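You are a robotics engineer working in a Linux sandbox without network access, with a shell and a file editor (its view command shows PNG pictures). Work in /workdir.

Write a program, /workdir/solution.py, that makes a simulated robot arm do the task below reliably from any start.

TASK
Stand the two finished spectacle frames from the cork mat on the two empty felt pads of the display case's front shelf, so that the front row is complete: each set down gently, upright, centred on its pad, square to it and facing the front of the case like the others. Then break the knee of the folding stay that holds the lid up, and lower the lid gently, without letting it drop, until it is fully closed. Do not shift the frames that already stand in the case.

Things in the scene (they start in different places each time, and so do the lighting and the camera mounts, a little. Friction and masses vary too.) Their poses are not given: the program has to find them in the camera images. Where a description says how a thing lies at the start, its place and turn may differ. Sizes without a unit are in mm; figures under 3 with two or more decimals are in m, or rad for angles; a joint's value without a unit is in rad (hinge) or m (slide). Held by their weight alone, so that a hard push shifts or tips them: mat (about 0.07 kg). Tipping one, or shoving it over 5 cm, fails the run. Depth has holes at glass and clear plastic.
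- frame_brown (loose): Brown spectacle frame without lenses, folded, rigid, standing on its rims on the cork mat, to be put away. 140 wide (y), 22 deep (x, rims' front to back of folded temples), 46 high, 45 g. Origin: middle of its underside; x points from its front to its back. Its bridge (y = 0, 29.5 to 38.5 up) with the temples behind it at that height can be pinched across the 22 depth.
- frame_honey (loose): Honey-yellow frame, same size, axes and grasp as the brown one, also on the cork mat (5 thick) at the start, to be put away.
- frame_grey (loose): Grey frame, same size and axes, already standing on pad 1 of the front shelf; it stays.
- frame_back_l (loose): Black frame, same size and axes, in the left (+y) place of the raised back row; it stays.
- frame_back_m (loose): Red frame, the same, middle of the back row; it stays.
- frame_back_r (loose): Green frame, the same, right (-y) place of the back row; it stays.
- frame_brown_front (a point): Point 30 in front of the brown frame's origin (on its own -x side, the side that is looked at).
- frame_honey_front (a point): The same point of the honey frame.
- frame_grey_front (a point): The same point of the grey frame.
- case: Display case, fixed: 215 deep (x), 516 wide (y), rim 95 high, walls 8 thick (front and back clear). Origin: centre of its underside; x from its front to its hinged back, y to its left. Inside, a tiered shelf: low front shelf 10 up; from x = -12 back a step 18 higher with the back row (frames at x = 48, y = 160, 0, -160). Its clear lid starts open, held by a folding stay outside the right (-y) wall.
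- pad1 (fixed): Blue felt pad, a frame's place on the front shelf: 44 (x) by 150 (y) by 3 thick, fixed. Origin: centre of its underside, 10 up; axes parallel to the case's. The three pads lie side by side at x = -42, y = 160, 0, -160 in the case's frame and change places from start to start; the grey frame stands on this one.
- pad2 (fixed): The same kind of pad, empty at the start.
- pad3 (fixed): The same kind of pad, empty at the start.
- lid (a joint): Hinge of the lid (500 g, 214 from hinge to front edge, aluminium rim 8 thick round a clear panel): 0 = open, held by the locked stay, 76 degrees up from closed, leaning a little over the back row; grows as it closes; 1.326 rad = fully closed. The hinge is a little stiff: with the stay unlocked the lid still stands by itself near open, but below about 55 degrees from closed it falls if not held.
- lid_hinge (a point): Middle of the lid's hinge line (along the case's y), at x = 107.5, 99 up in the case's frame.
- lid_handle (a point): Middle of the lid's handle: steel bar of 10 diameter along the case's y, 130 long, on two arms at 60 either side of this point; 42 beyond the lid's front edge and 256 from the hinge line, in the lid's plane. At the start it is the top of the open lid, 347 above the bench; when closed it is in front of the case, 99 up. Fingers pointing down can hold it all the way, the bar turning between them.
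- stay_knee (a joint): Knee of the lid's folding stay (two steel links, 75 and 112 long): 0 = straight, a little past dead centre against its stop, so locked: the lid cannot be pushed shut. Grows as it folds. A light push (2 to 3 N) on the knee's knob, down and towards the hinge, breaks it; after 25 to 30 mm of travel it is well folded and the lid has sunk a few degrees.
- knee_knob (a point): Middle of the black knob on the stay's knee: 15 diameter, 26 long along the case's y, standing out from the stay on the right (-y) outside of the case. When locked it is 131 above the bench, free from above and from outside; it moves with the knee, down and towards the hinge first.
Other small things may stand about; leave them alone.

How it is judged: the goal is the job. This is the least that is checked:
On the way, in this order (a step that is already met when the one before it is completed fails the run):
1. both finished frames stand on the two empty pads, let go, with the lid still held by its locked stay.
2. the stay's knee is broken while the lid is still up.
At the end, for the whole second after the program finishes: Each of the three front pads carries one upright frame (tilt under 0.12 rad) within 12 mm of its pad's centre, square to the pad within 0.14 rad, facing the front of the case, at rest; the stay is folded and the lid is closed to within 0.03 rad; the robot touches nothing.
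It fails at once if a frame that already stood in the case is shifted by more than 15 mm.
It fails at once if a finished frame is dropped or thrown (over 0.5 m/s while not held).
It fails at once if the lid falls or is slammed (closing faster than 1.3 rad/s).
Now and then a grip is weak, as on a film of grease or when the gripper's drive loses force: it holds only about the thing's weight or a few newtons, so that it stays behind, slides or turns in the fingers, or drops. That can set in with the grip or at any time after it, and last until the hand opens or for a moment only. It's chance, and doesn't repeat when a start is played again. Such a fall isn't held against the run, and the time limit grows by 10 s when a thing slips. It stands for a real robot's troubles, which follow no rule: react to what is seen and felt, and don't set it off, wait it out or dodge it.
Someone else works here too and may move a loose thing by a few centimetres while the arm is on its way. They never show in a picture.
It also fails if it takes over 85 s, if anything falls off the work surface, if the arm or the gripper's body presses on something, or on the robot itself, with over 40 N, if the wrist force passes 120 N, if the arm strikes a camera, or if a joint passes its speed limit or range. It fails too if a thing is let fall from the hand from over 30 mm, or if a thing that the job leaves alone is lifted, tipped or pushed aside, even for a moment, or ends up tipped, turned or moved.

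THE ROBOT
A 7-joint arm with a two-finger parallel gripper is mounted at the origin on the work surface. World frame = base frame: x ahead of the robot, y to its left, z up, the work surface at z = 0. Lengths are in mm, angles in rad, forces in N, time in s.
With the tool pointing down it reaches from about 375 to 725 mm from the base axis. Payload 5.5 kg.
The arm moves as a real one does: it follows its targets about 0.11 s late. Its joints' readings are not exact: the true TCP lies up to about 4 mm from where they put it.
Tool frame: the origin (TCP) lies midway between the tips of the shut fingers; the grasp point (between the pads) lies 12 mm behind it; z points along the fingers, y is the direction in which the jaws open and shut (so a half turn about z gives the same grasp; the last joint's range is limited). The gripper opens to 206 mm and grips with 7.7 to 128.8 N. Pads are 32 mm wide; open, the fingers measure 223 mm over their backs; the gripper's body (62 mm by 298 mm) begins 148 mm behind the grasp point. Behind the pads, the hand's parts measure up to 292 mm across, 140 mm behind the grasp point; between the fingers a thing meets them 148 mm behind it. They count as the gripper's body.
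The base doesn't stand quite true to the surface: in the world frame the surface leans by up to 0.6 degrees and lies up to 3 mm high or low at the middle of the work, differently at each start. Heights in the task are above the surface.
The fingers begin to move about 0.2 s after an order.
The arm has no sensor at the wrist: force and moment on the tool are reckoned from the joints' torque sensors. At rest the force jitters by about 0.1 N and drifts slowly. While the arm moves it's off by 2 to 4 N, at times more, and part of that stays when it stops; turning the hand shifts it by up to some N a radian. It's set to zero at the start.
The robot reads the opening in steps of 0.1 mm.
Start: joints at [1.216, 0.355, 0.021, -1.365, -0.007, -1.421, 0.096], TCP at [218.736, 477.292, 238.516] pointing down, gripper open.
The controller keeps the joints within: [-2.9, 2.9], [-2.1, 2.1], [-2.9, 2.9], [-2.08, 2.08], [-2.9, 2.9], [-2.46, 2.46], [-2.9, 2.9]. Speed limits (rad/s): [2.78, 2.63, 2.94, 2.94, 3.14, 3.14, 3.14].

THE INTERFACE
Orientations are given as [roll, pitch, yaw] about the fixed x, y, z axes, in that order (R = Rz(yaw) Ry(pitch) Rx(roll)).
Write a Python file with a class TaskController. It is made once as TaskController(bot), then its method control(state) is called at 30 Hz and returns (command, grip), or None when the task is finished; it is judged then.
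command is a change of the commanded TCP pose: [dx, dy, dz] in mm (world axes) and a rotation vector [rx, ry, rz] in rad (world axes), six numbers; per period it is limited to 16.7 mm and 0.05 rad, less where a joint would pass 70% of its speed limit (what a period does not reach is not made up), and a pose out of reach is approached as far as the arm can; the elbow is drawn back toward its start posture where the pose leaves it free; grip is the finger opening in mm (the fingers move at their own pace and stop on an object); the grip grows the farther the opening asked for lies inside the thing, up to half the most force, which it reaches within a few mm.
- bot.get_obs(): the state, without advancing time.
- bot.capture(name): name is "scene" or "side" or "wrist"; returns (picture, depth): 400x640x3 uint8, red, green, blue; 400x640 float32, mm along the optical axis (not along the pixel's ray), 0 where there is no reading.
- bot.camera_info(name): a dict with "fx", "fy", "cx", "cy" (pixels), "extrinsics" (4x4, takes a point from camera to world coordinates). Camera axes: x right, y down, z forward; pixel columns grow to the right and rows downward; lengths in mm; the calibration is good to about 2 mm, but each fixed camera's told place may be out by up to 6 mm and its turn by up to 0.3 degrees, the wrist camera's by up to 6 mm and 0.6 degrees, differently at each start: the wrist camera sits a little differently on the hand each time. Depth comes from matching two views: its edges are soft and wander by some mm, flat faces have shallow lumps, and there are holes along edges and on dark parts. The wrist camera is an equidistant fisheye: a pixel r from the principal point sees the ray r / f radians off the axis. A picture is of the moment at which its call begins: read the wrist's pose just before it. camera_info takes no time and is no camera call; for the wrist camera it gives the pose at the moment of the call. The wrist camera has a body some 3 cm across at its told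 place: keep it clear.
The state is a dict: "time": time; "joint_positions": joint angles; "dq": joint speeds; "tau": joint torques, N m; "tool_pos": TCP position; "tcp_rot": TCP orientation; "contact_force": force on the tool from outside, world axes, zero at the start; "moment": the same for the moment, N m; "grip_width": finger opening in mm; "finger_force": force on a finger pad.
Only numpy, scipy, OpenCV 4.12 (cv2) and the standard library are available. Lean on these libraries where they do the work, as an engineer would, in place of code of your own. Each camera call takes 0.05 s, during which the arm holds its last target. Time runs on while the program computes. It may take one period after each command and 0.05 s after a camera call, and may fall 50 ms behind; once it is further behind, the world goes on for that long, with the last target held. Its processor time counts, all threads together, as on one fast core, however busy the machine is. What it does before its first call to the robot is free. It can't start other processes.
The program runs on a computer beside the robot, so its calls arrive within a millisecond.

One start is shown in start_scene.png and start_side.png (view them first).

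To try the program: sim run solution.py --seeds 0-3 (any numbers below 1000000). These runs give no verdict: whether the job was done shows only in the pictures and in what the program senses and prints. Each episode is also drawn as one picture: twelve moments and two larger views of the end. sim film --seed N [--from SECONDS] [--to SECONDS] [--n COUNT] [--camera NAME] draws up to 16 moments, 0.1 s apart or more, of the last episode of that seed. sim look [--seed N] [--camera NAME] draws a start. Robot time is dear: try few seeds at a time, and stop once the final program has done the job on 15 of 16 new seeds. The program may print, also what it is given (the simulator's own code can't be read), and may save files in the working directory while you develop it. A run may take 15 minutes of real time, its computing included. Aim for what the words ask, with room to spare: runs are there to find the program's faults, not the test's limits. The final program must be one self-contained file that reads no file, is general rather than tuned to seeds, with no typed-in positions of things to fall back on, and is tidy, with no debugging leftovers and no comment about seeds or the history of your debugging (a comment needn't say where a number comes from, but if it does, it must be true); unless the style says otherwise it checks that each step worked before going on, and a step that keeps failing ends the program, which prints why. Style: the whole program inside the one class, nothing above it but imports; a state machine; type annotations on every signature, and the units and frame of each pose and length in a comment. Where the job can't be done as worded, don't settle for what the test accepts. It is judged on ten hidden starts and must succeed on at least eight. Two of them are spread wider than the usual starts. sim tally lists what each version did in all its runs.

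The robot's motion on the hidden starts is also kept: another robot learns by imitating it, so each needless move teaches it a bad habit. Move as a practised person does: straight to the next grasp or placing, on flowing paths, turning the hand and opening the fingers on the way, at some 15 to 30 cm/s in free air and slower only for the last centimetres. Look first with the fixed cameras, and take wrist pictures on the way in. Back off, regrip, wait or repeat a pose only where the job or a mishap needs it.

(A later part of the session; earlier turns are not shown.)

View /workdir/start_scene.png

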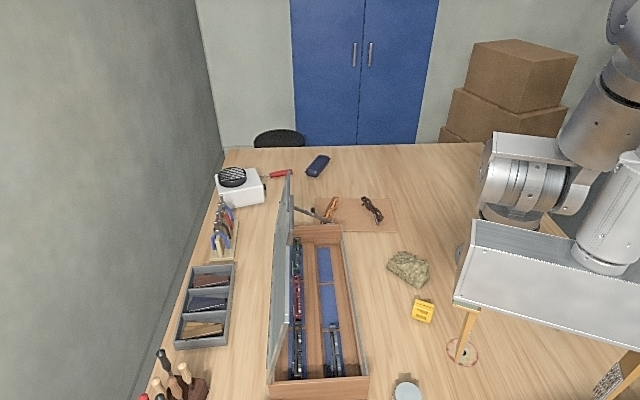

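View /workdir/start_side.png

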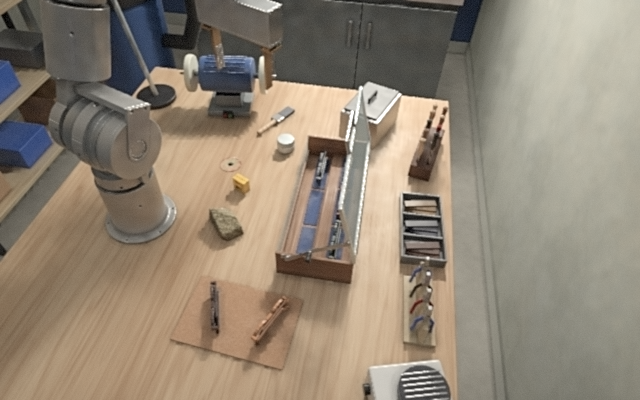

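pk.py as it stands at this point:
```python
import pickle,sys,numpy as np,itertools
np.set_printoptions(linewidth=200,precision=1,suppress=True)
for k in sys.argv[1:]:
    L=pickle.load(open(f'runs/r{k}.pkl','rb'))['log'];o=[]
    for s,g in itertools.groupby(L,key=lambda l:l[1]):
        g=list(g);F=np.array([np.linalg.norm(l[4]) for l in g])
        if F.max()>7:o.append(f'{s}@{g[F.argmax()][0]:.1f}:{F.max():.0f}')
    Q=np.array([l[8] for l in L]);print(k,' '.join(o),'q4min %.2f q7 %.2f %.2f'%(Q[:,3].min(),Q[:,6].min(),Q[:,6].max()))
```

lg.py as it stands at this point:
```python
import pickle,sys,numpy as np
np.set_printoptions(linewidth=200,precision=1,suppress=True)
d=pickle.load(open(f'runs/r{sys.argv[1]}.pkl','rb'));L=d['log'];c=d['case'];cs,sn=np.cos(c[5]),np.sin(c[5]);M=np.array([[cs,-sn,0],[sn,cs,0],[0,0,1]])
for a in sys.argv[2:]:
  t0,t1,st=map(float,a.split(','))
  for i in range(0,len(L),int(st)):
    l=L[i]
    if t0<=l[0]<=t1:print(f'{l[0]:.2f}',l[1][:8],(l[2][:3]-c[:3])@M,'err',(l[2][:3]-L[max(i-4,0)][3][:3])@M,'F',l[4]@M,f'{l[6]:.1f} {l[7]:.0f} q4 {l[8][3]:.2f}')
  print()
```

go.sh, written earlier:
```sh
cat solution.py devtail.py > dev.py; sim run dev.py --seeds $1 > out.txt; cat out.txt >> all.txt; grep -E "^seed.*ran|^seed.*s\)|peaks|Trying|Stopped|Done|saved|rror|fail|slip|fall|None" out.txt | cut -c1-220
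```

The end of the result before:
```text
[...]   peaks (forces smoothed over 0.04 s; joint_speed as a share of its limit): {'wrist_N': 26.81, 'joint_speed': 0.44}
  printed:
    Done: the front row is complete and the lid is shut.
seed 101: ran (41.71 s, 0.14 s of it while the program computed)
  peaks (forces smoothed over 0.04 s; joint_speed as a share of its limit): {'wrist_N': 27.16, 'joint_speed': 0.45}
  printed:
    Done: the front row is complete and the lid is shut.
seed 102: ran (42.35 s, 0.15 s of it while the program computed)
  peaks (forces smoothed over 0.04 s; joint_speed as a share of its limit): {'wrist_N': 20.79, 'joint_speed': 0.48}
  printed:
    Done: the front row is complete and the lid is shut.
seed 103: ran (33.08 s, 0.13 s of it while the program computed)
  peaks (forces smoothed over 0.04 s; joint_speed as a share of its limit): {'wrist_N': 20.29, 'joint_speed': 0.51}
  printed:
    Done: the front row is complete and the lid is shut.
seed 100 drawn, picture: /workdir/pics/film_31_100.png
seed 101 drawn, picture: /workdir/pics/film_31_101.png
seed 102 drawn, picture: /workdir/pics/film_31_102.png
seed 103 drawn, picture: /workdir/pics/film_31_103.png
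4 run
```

```bash
cd /workdir; cat > ends.py <<'E'
import cv2,sys,glob,numpy as np
o=[]
for s in sys.argv[1:]:
    im=cv2.imread(sorted(glob.glob(f'pics/film_*_{s}.png'))[-1]);a=im[675:1000,40:400];b=im[760:1085,760:1060]
    t=np.hstack([a,b]);cv2.putText(t,s,(5,315),0,.8,(0,255,255),2);o.append(t)
cv2.imwrite('a.png',cv2.resize(np.vstack([np.hstack(o[i:i+2]) for i in range(0,len(o),2)]),None,fx=1.4,fy=1.4))
E
python3 ends.py 100 101 102 103
```

View /workdir/a.png

View /workdir/pics/film_31_102.png

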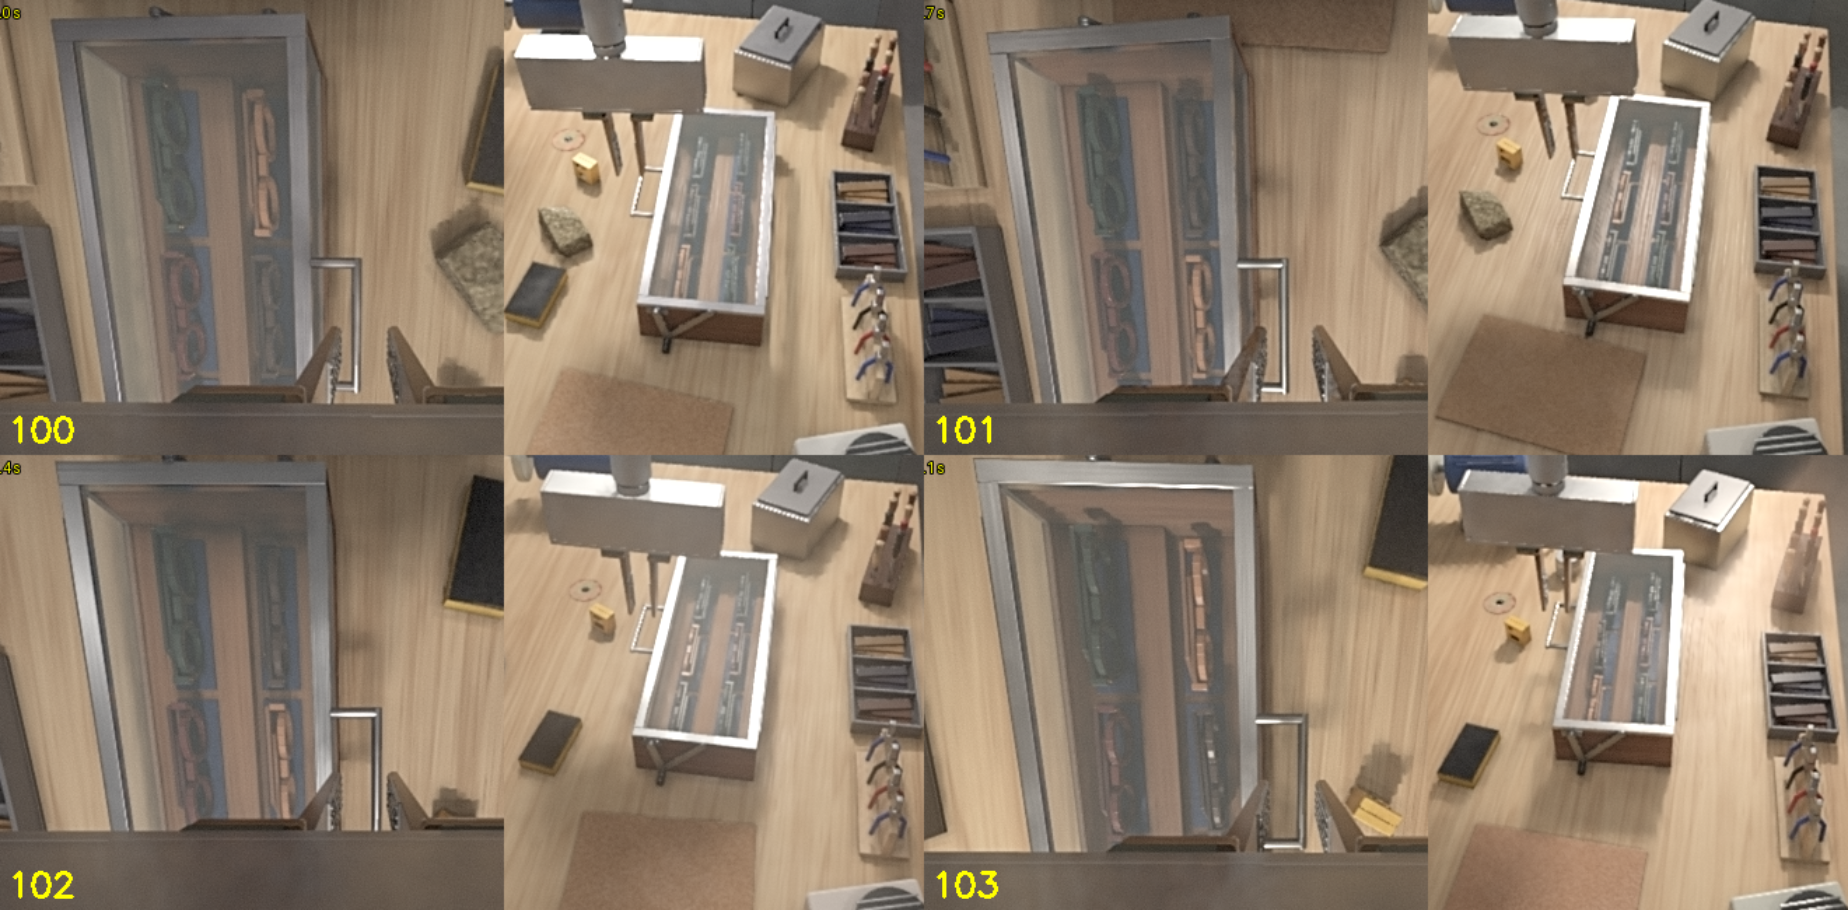

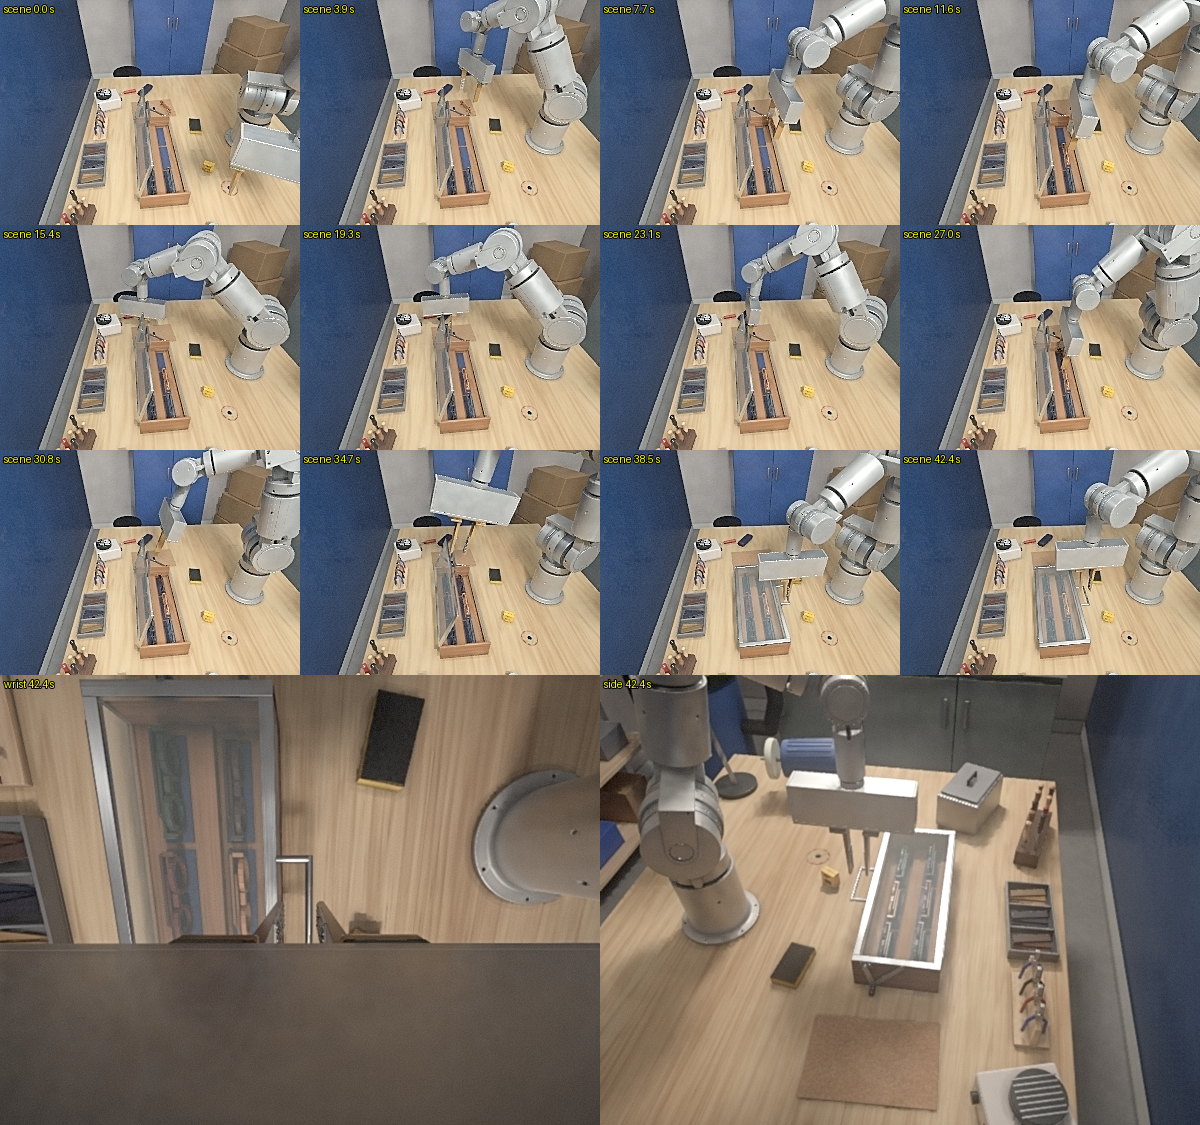

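```bash
cd /workdir; sim run solution.py --seeds 104-109 | grep -vE "printed|drawn"; python3 ends.py 104 105 106 107 108 109
```

View /workdir/a.png

```text
seed 104: ran (33.38 s, 0.17 s of it while the program computed)
  peaks (forces smoothed over 0.04 s; joint_speed as a share of its limit): {'wrist_N': 27.53, 'joint_speed': 0.43}
    Done: the front row is complete and the lid is shut.
seed 105: ran (36.69 s, 0.14 s of it while the program computed)
  peaks (forces smoothed over 0.04 s; joint_speed as a share of its limit): {'wrist_N': 24.21, 'joint_speed': 0.48}
    Done: the front row is complete and the lid is shut.
seed 106: ran (34.51 s, 0.16 s of it while the program computed)
  peaks (forces smoothed over 0.04 s; joint_speed as a share of its limit): {'wrist_N': 28.4, 'joint_speed': 0.48}
    Done: the front row is complete and the lid is shut.
seed 107: ran (33.06 s, 0.14 s of it while the program computed)
  peaks (forces smoothed over 0.04 s; joint_speed as a share of its limit): {'wrist_N': 26.66, 'joint_speed': 0.52}
    Done: the front row is complete and the lid is shut.
seed 108: ran (39.91 s, 0.14 s of it while the program computed)
  peaks (forces smoothed over 0.04 s; joint_speed as a share of its limit): {'wrist_N': 45.67, 'joint_speed': 0.49}
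    Done: the front row is complete and the lid is shut.
seed 109: ran (33.68 s, 0.13 s of it while the program computed)
  peaks (forces smoothed over 0.04 s; joint_speed as a share of its limit): {'wrist_N': 22.02, 'joint_speed': 0.48}
    Done: the front row is complete and the lid is shut.
6 run
```

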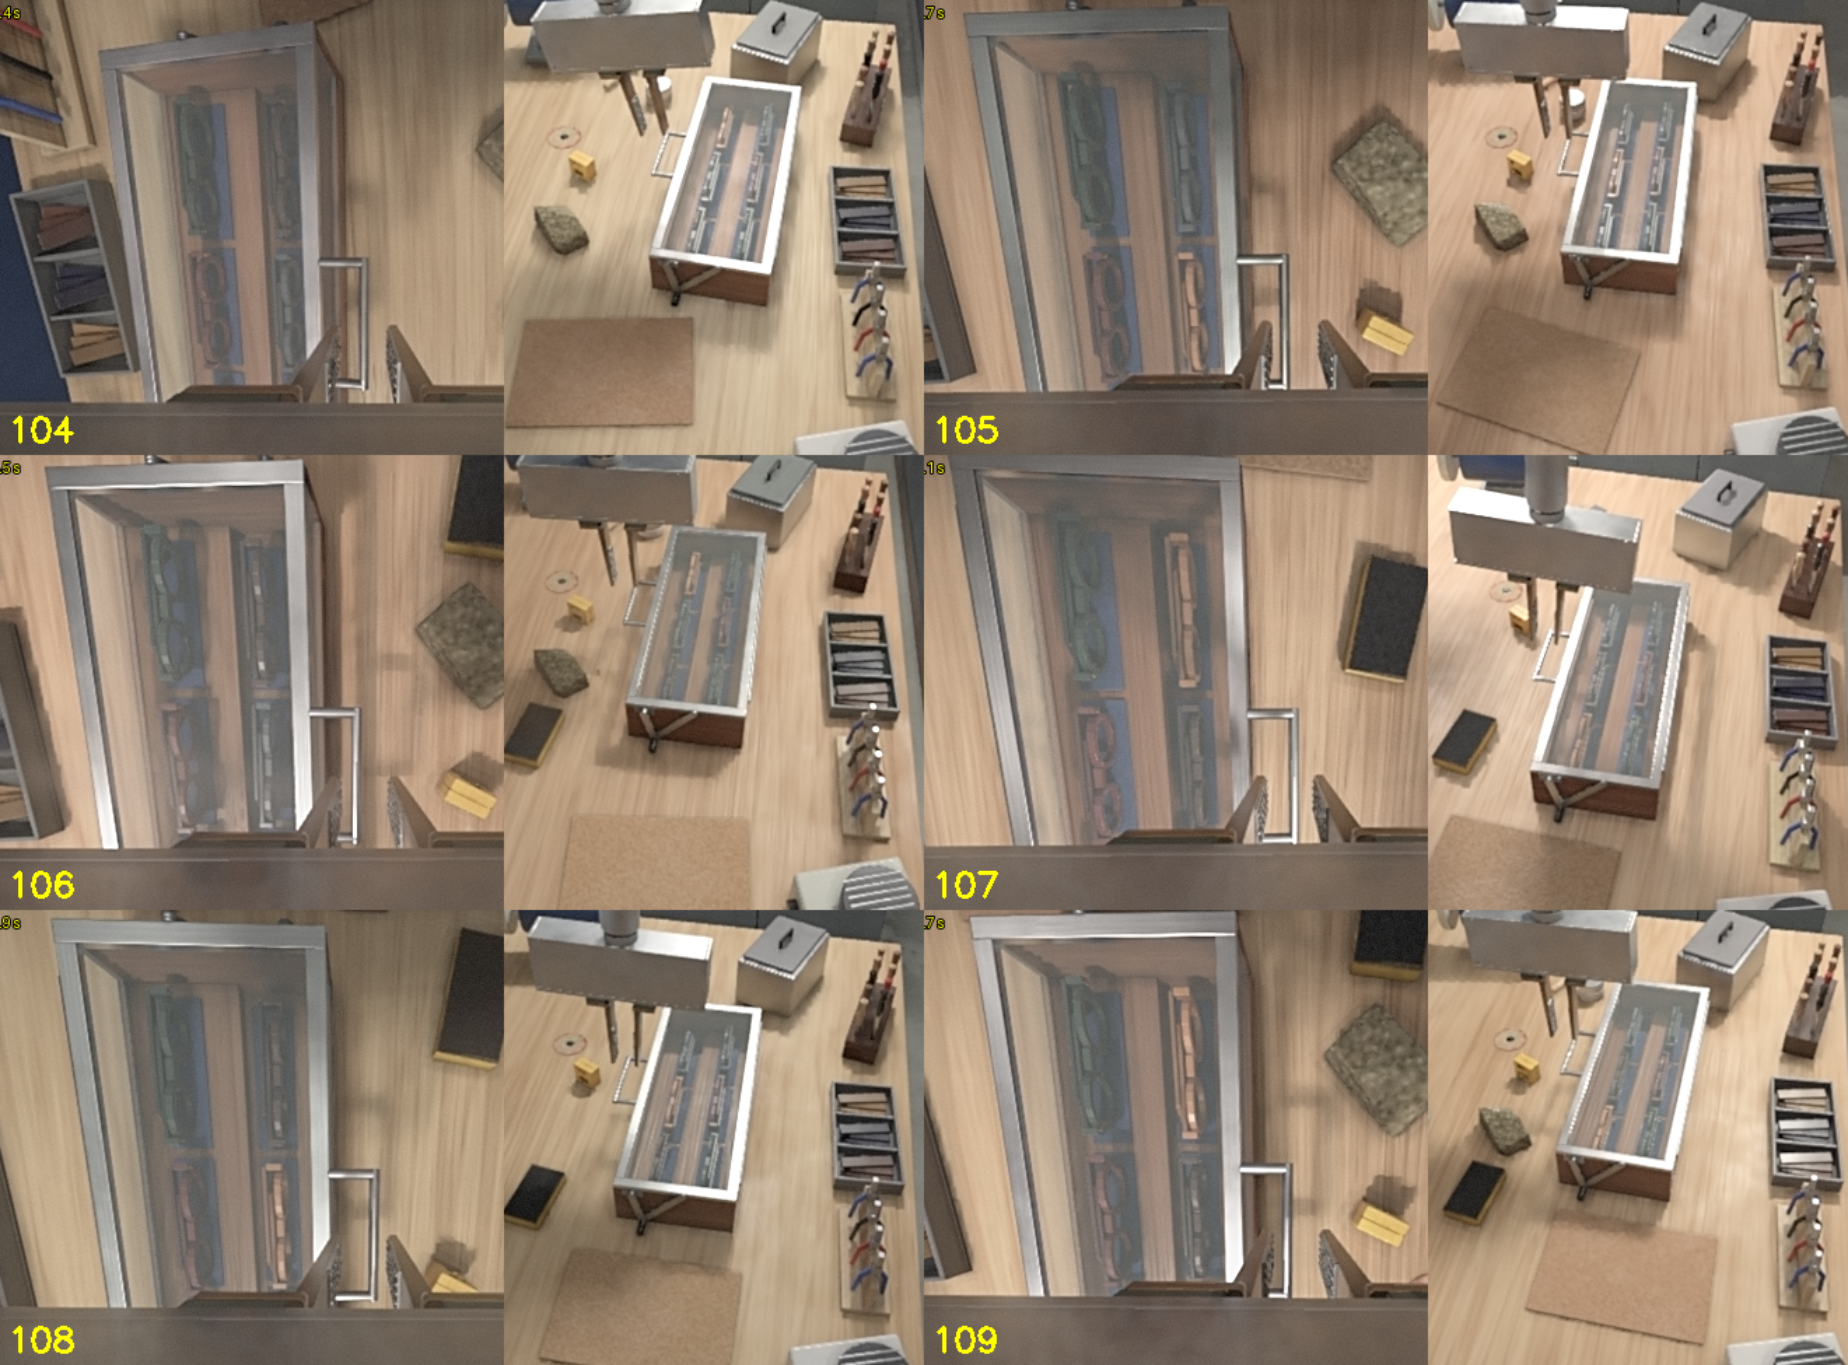

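```bash
cd /workdir; bash go.sh 108; python3 pk.py 18; cut -c1-170 out.txt | sed -n 18,42p
```

```text
seed 108: ran (40.31 s, 0.14 s of it while the program computed)
  peaks (forces smoothed over 0.04 s; joint_speed as a share of its limit): {'wrist_N': 38.53, 'joint_speed': 0.49}
    Done: the front row is complete and the lid is shut.
    saved 18
18 withdraw@9.9:16 withdraw@17.8:41 withdraw@27.0:9 lower_lid@34.4:28 leave@37.5:21 q4min -2.02 q7 -1.02 1.97
    9.88 withdraw w=139.4 ff=36.6
        11.11 _sight_frame (array([480.35, 110.66,   8.46,   0.  ,   0.  ,   0.03]), array([-42.07,  -0.06,  14.07]))
        11.11 _route [array([ -79., -270.,  233.]), array([  80., -415.,  126.])]
    11.11 reach w=148.5 ff=0.0
        13.26 _sight_frame (array([ 608.53, -302.47,   -0.2 ,    0.  ,    0.  ,    0.1 ]), array([  79.21, -415.26,    5.42]))
        13.91 _sight_frame (array([ 608.22, -302.47,    0.18,    0.  ,    0.  ,    0.11]), array([  78.91, -415.26,    5.79]))
    13.91 grasp w=51.4 ff=0.0
    15.19 lift w=20.8 ff=29.5
        15.62 _route [array([  50., -444.,   79.])]
    15.62 carry w=20.8 ff=33.8
        16.06 _sight_held (array([  0.7 ,  -0.43, -16.98,  -0.  ,  -0.02,   1.57]), array([ -0.  ,   0.  , -20.  ,   0.  ,   0.  ,   1.57]))
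    16.06 set_down w=20.8 ff=33.8
    17.61 withdraw w=20.8 ff=33.7
        18.74 _route [array([  33., -444.,  121.])]
    18.74 reach w=45.4 ff=0.0
        20.64 _sight_frame (array([ 580.66, -331.58,    0.2 ,    0.  ,    0.  ,    0.  ]), array([  50.86, -443.9 ,    5.81]))
        21.29 _sight_frame (array([ 580.76, -331.66,    0.4 ,    0.  ,    0.  ,    0.01]), array([  50.97, -443.99,    6.01]))
    21.29 grasp w=170.0 ff=0.0
    22.57 lift w=139.5 ff=36.4
        23.01 _route [array([ -84., -401.,  243.]), array([ -61., -159.,  143.])]
    23.01 carry w=139.5 ff=39.5
        25.04 _sight_held (array([  0.44,   0.13, -14.91,   0.01,   0.12,   0.01]), array([ -1.09,   0.  , -15.11,   0.  ,   0.12,   0.  ]))
        25.04 _fit_case [523.36 113.58  -5.58   0.     0.     0.02]
    25.04 set_down w=139.5 ff=39.5
    26.89 withdraw w=139.5 ff=39.5
```

```bash
cd /workdir; python3 lg.py 18 16.9,18.1,1; python3 lg.py 18 14.6,15.3,3
```

```text
16.91 set_down [  52.5 -444.3   38.2] err [0.  1.8 0.9] F [-0.4 -2.6  0.9] 20.8 34 q4 -1.13
16.94 set_down [  52.4 -443.9   36.2] err [0.2 2.1 1. ] F [-0.  -2.7  0.7] 20.8 34 q4 -1.14
16.98 set_down [  52.3 -443.7   34.2] err [0.4 2.3 0.9] F [-0.3 -2.2  0.9] 20.8 34 q4 -1.14
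17.01 set_down [  52.1 -443.6   32.4] err [0.5 2.4 0.9] F [ 0.4 -2.1  0.4] 20.8 34 q4 -1.15
17.04 set_down [  52.  -443.7   30.8] err [0.6 2.3 0.7] F [ 0.1 -2.1  0. ] 20.8 34 q4 -1.15
17.07 set_down [  51.8 -443.8   29.4] err [0.6 2.1 0.6] F [ 0.3 -2.1 -0.2] 20.8 34 q4 -1.15
17.11 set_down [  51.5 -444.    28.3] err [0.5 1.9 0.5] F [ 0.3 -2.  -0.3] 20.8 34 q4 -1.15
17.14 set_down [  51.3 -444.3   27.4] err [0.4 1.6 0.4] F [ 0.7 -1.9 -0.7] 20.8 34 q4 -1.15
17.18 set_down [  51.2 -444.6   26.8] err [0.4 1.3 0.3] F [ 0.5 -2.  -0.5] 20.8 34 q4 -1.15
17.21 set_down [  51.1 -444.8   26.4] err [0.3 1.1 0.3] F [ 0.5 -2.1 -0.8] 20.8 34 q4 -1.16
17.24 set_down [  51.  -445.1   26.1] err [0.3 0.8 0.3] F [ 0.5 -2.2 -0.3] 20.8 34 q4 -1.16
17.27 set_down [  51.  -445.3   25.8] err [0.3 0.6 0.4] F [ 0.4 -2.2 -0.4] 20.8 34 q4 -1.16
17.31 set_down [  51.  -445.5   25.6] err [0.4 0.4 0.4] F [ 0.5 -2.1 -0.4] 20.8 34 q4 -1.16
17.34 set_down [  51.  -445.6   25.3] err [0.4 0.3 0.3] F [ 0.6 -2.4 -0.4] 20.8 34 q4 -1.16
17.38 set_down [  50.9 -445.6   25. ] err [0.4 0.3 0.2] F [ 0.7 -2.4 -0.5] 20.8 34 q4 -1.16
17.41 set_down [  50.9 -445.6   24.8] err [0.3 0.3 0.2] F [ 0.9 -2.5 -0.3] 20.8 34 q4 -1.16
17.44 set_down [  50.8 -445.6   24.5] err [0.3 0.3 0.1] F [ 1.  -2.7 -0.1] 20.8 34 q4 -1.16
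17.48 set_down [  50.7 -445.6   24.2] err [ 0.2  0.3 -0. ] F [ 0.8 -2.9 -0.4] 20.8 34 q4 -1.16
17.51 set_down [  50.6 -445.5   23.9] err [ 0.1  0.4 -0.1] F [ 1.  -2.8 -0.3] 20.8 34 q4 -1.16
17.54 set_down [  50.5 -445.5   23.6] err [ 0.1  0.4 -0.2] F [ 1.1 -2.9 -0.2] 20.8 34 q4 -1.16
17.57 set_down [  50.4 -445.4   23.3] err [-0.   0.5 -0.3] F [ 1.  -2.6 -0.2] 20.8 34 q4 -1.16
17.61 withdraw [  50.3 -445.4   23. ] err [-0.1  0.5 -0.4] F [ 1.4 -1.7  6.2] 20.8 34 q4 -1.16
17.64 withdraw [  50.4 -445.4   22.9] err [ 0.   0.5 -0.3] F [ 1.3  0.6 21.6] 20.8 34 q4 -1.16
17.68 withdraw [  50.4 -445.4   22.8] err [ 0.1  0.4 -0.2] F [-0.2  2.5 26.9] 20.8 34 q4 -1.16
17.71 withdraw [  50.5 -445.5   22.8] err [0.2 0.4 0. ] F [-2.8  4.  30.8] 20.8 34 q4 -1.16
17.74 withdraw [  50.5 -445.5   22.8] err [ 0.2  0.4 -0.5] F [-5.2  5.7 34.8] 20.8 35 q4 -1.16
17.77 withdraw [  50.6 -445.5   22.7] err [ 0.3  0.4 -0.5] F [-7.4  7.6 38.8] 20.8 35 q4 -1.16
17.81 withdraw [  50.7 -445.6   22.7] err [ 0.4  0.3 -0.6] F [-3.6  6.  40.3] 20.8 34 q4 -1.16
17.84 withdraw [  50.7 -445.5   22.4] err [ 0.4  0.3 -0.9] F [-0.7 -1.9 -1.3] 23.6 0 q4 -1.16
17.88 withdraw [  50.6 -445.4   22.2] err [ 0.3  0.4 -1.1] F [ 1.3 -2.2 -0.1] 29.4 0 q4 -1.17
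17.91 withdraw [  50.3 -445.3   21.9] err [-0.   0.6 -1.4] F [ 1.9 -2.5  1.9] 36.5 0 q4 -1.17
17.94 withdraw [  49.9 -445.1   21.5] err [-0.4  0.8 -1.8] F [ 0.8 -2.3  0.8] 41.0 0 q4 -1.17
17.98 withdraw [  49.6 -444.9   21.2] err [-0.8  1.  -2. ] F [ 0.8 -2.6  0.5] 43.2 0 q4 -1.17
18.01 withdraw [  49.3 -444.8   21. ] err [-1.   1.1 -2.3] F [ 1. -3.  1.] 44.3 0 q4 -1.17
18.04 withdraw [  49.1 -444.8   20.8] err [-1.2  1.1 -2.5] F [ 0.8 -3.1  0.9] 44.8 0 q4 -1.17
18.07 withdraw [  49.1 -444.8   20.8] err [-1.3  1.1 -2.5] F [ 0.8 -3.1  0.7] 45.2 0 q4 -1.17

14.69 grasp [  78.3 -416.9   29.2] err [-0.1  0.4  0.1] F [ 0.9 -4.4 -0.5] 51.4 0 q4 -1.12
14.79 grasp [  77.9 -416.7   26.2] err [-0.4  0.6 -0.1] F [ 0.4 -3.9 -0.4] 51.4 0 q4 -1.12
14.89 grasp [  77.9 -416.8   24.9] err [-0.4  0.6 -0.8] F [-0.  -3.4 -0.6] 51.4 0 q4 -1.13
14.99 grasp [  77.8 -416.7   23.9] err [-0.5  0.6 -1.9] F [-0.2 -3.  -0.4] 42.7 0 q4 -1.13
15.09 grasp [  77.4 -416.5   23. ] err [-0.9  0.8 -2.7] F [-0.2 -3.2 -0.6] 24.1 0 q4 -1.13
15.19 lift [  77.4 -416.5   23.6] err [-0.9  0.8 -2.2] F [ 0.  -3.1 -1.1] 20.8 29 q4 -1.13
15.29 lift [  77.9 -416.8   24.9] err [-0.4  0.6 -0.8] F [ 0.  -3.1 -1.5] 20.8 34 q4 -1.13
```

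```bash
cd /workdir; sim run solution.py --seeds 110-115 | grep -vE "printed|drawn"; python3 ends.py 110 111 112 113 114 115; sim tally
```

View /workdir/a.png

```text
seed 110: ran (34.75 s, 0.17 s of it while the program computed)
  peaks (forces smoothed over 0.04 s; joint_speed as a share of its limit): {'wrist_N': 21.86, 'joint_speed': 0.51}
    Done: the front row is complete and the lid is shut.
seed 111: ran (42.84 s, 0.21 s of it while the program computed)
  peaks (forces smoothed over 0.04 s; joint_speed as a share of its limit): {'wrist_N': 24.09, 'joint_speed': 0.46}
    Done: the front row is complete and the lid is shut.
seed 112: ran (43.86 s, 0.19 s of it while the program computed)
  peaks (forces smoothed over 0.04 s; joint_speed as a share of its limit): {'wrist_N': 28.66, 'joint_speed': 0.46}
    Done: the front row is complete and the lid is shut.
seed 113: ran (35.58 s, 0.16 s of it while the program computed)
  peaks (forces smoothed over 0.04 s; joint_speed as a share of its limit): {'wrist_N': 22.01, 'joint_speed': 0.45}
    Done: the front row is complete and the lid is shut.
seed 114: ran (34.64 s, 0.16 s of it while the program computed)
  peaks (forces smoothed over 0.04 s; joint_speed as a share of its limit): {'wrist_N': 25.59, 'joint_speed': 0.45}
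    Done: the front row is complete and the lid is shut.
seed 115: ran (39.31 s, 0.21 s of it while the program computed)
  peaks (forces smoothed over 0.04 s; joint_speed as a share of its limit): {'wrist_N': 19.39, 'joint_speed': 0.48}
    Trying again: the grip is too weak to carry the frame
    Done: the front row is complete and the lid is shut.
6 run
version 1, probe.py: 8 runs, on seeds 0-7; peak wrist force 0 N, highest fall 0 mm, largest shift of a thing to be left alone 0 mm
version 2, ex.py: 1 runs, on seeds 0; peak wrist force 2 N, highest fall 0 mm, largest shift of a thing to be left alone 0 mm
version 3, dev.py: 1 runs, on seeds 3; peak wrist force 38 N, highest fall 0 mm, largest shift of a thing to be left alone 0 mm
version 4, dev.py: 3 runs, on seeds 0-2; peak wrist force 38 N, highest fall 0 mm, largest shift of a thing to be left alone 0 mm
version 5, dev.py: 6 runs, on seeds 0,4-8; peak wrist force 36 N, highest fall 0 mm, largest shift of a thing to be left alone 0 mm
version 6, dev.py: 2 runs, on seeds 9-10; peak wrist force 34 N, highest fall 40 mm, largest shift of a thing to be left alone 0 mm
version 7, dev.py: 6 runs, on seeds 11-16; peak wrist force 35 N, highest fall 0 mm, largest shift of a thing to be left alone 0 mm
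version 8, solution.py as it stands: 16 runs, on seeds 100-115; peak wrist force 46 N, highest fall 0 mm, largest shift of a thing to be left alone 0 mm
version 9, dev.py: 1 runs, on seeds 108; peak wrist force 38 N, highest fall 0 mm, largest shift of a thing to be left alone 0 mm
```

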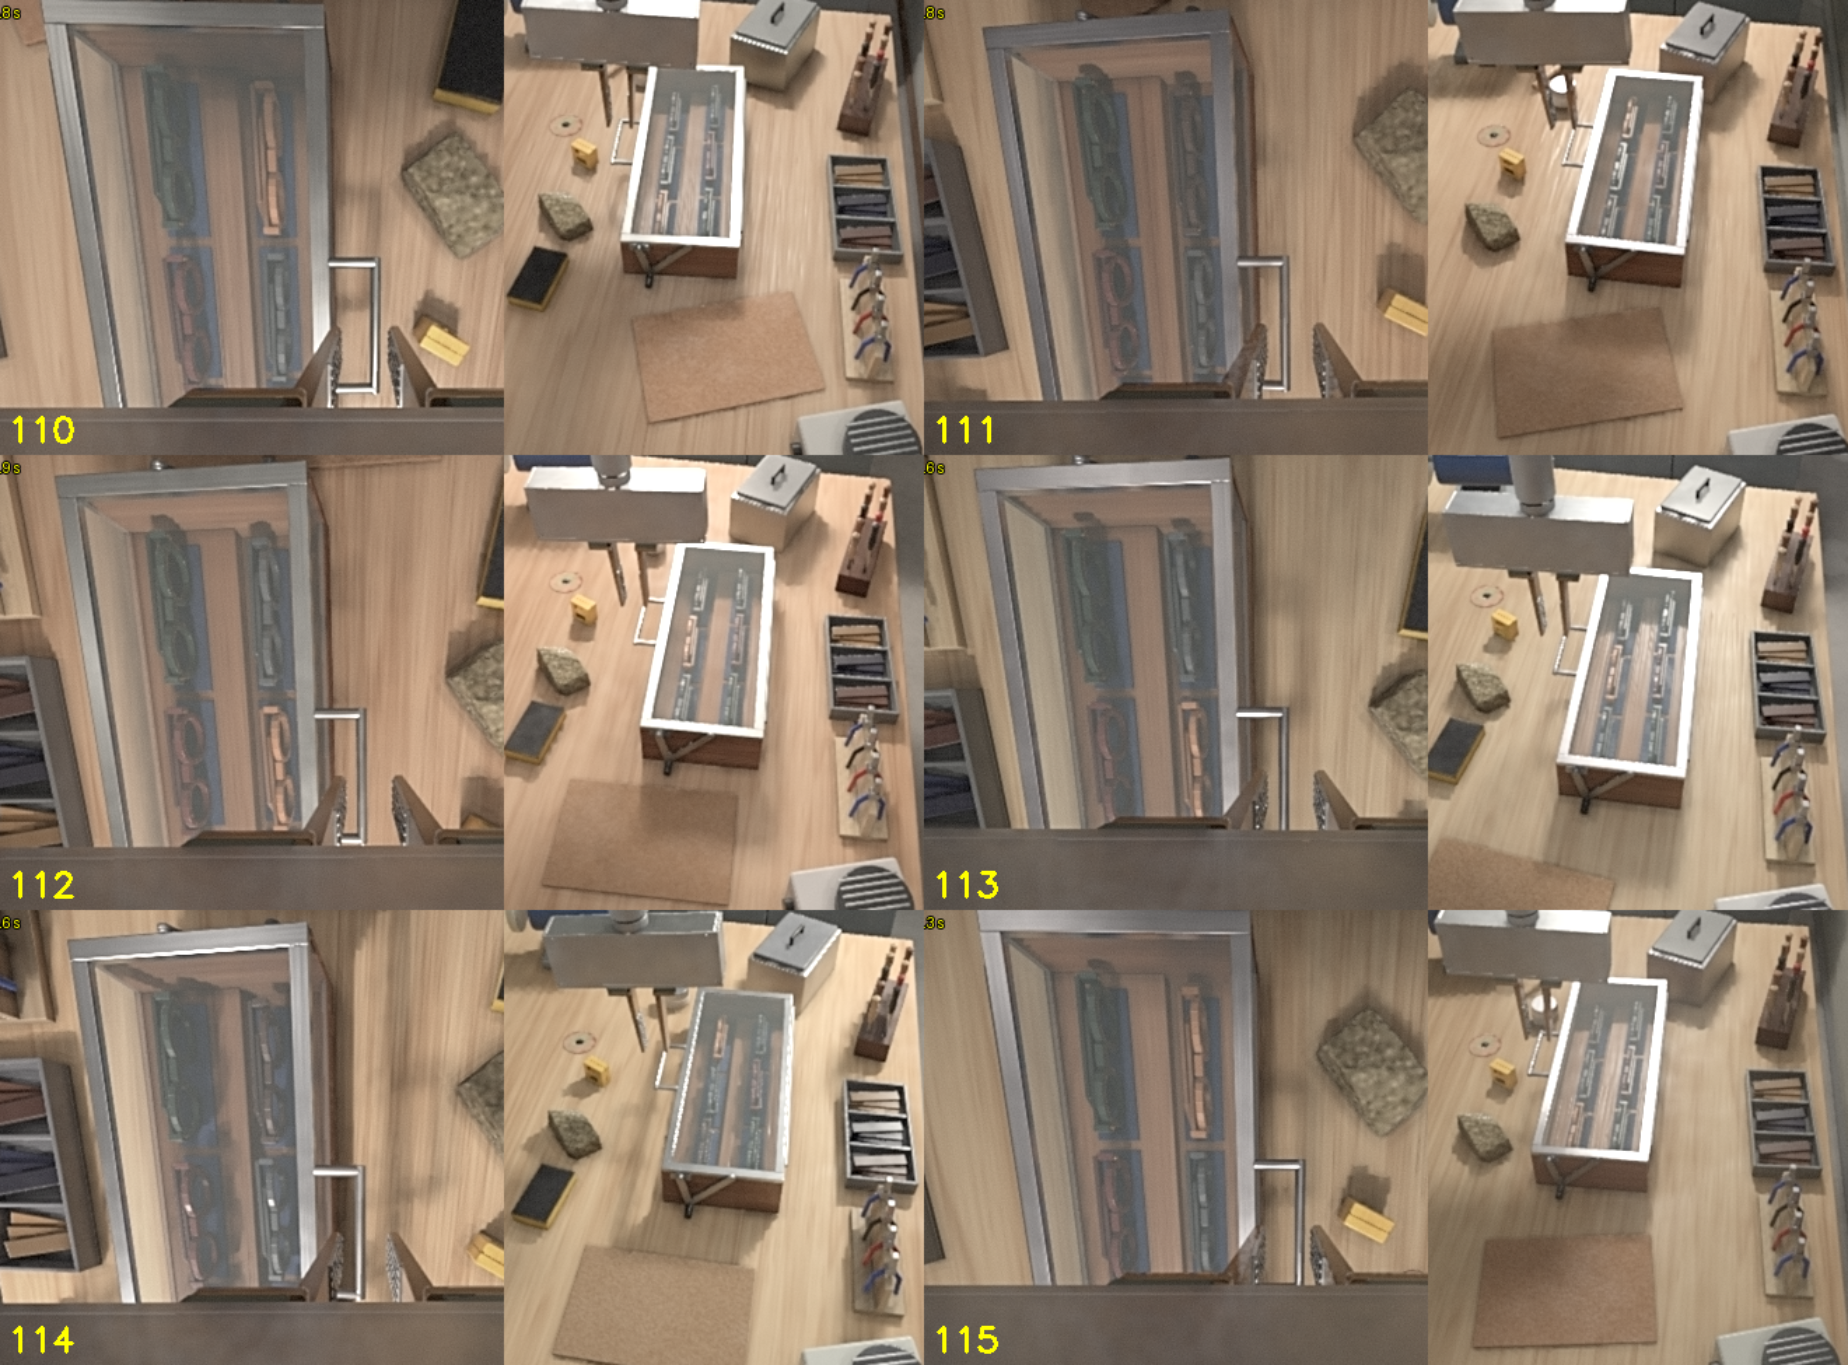

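```bash
cd /workdir; rm -rf data runs __pycache__ a.png b.png all.txt out.txt go.sh cal.py dev.py devdrop.py devtail.py ed.py ends.py ex.py kin.py kin2.py lg.py off.py off2.py per.py pk.py probe.py pv.py rp.py t.py u.py v2.py v3.py v4.py v5.py view.py; ls; grep -niE "seed|debug|open\(|pickle" solution.py; sim tally | grep solution
```

```text
pics
solution.py
start_scene.png
start_side.png
version 8, solution.py as it stands: 16 runs, on seeds 100-115; peak wrist force 46 N, highest fall 0 mm, largest shift of a thing to be left alone 0 mm
```

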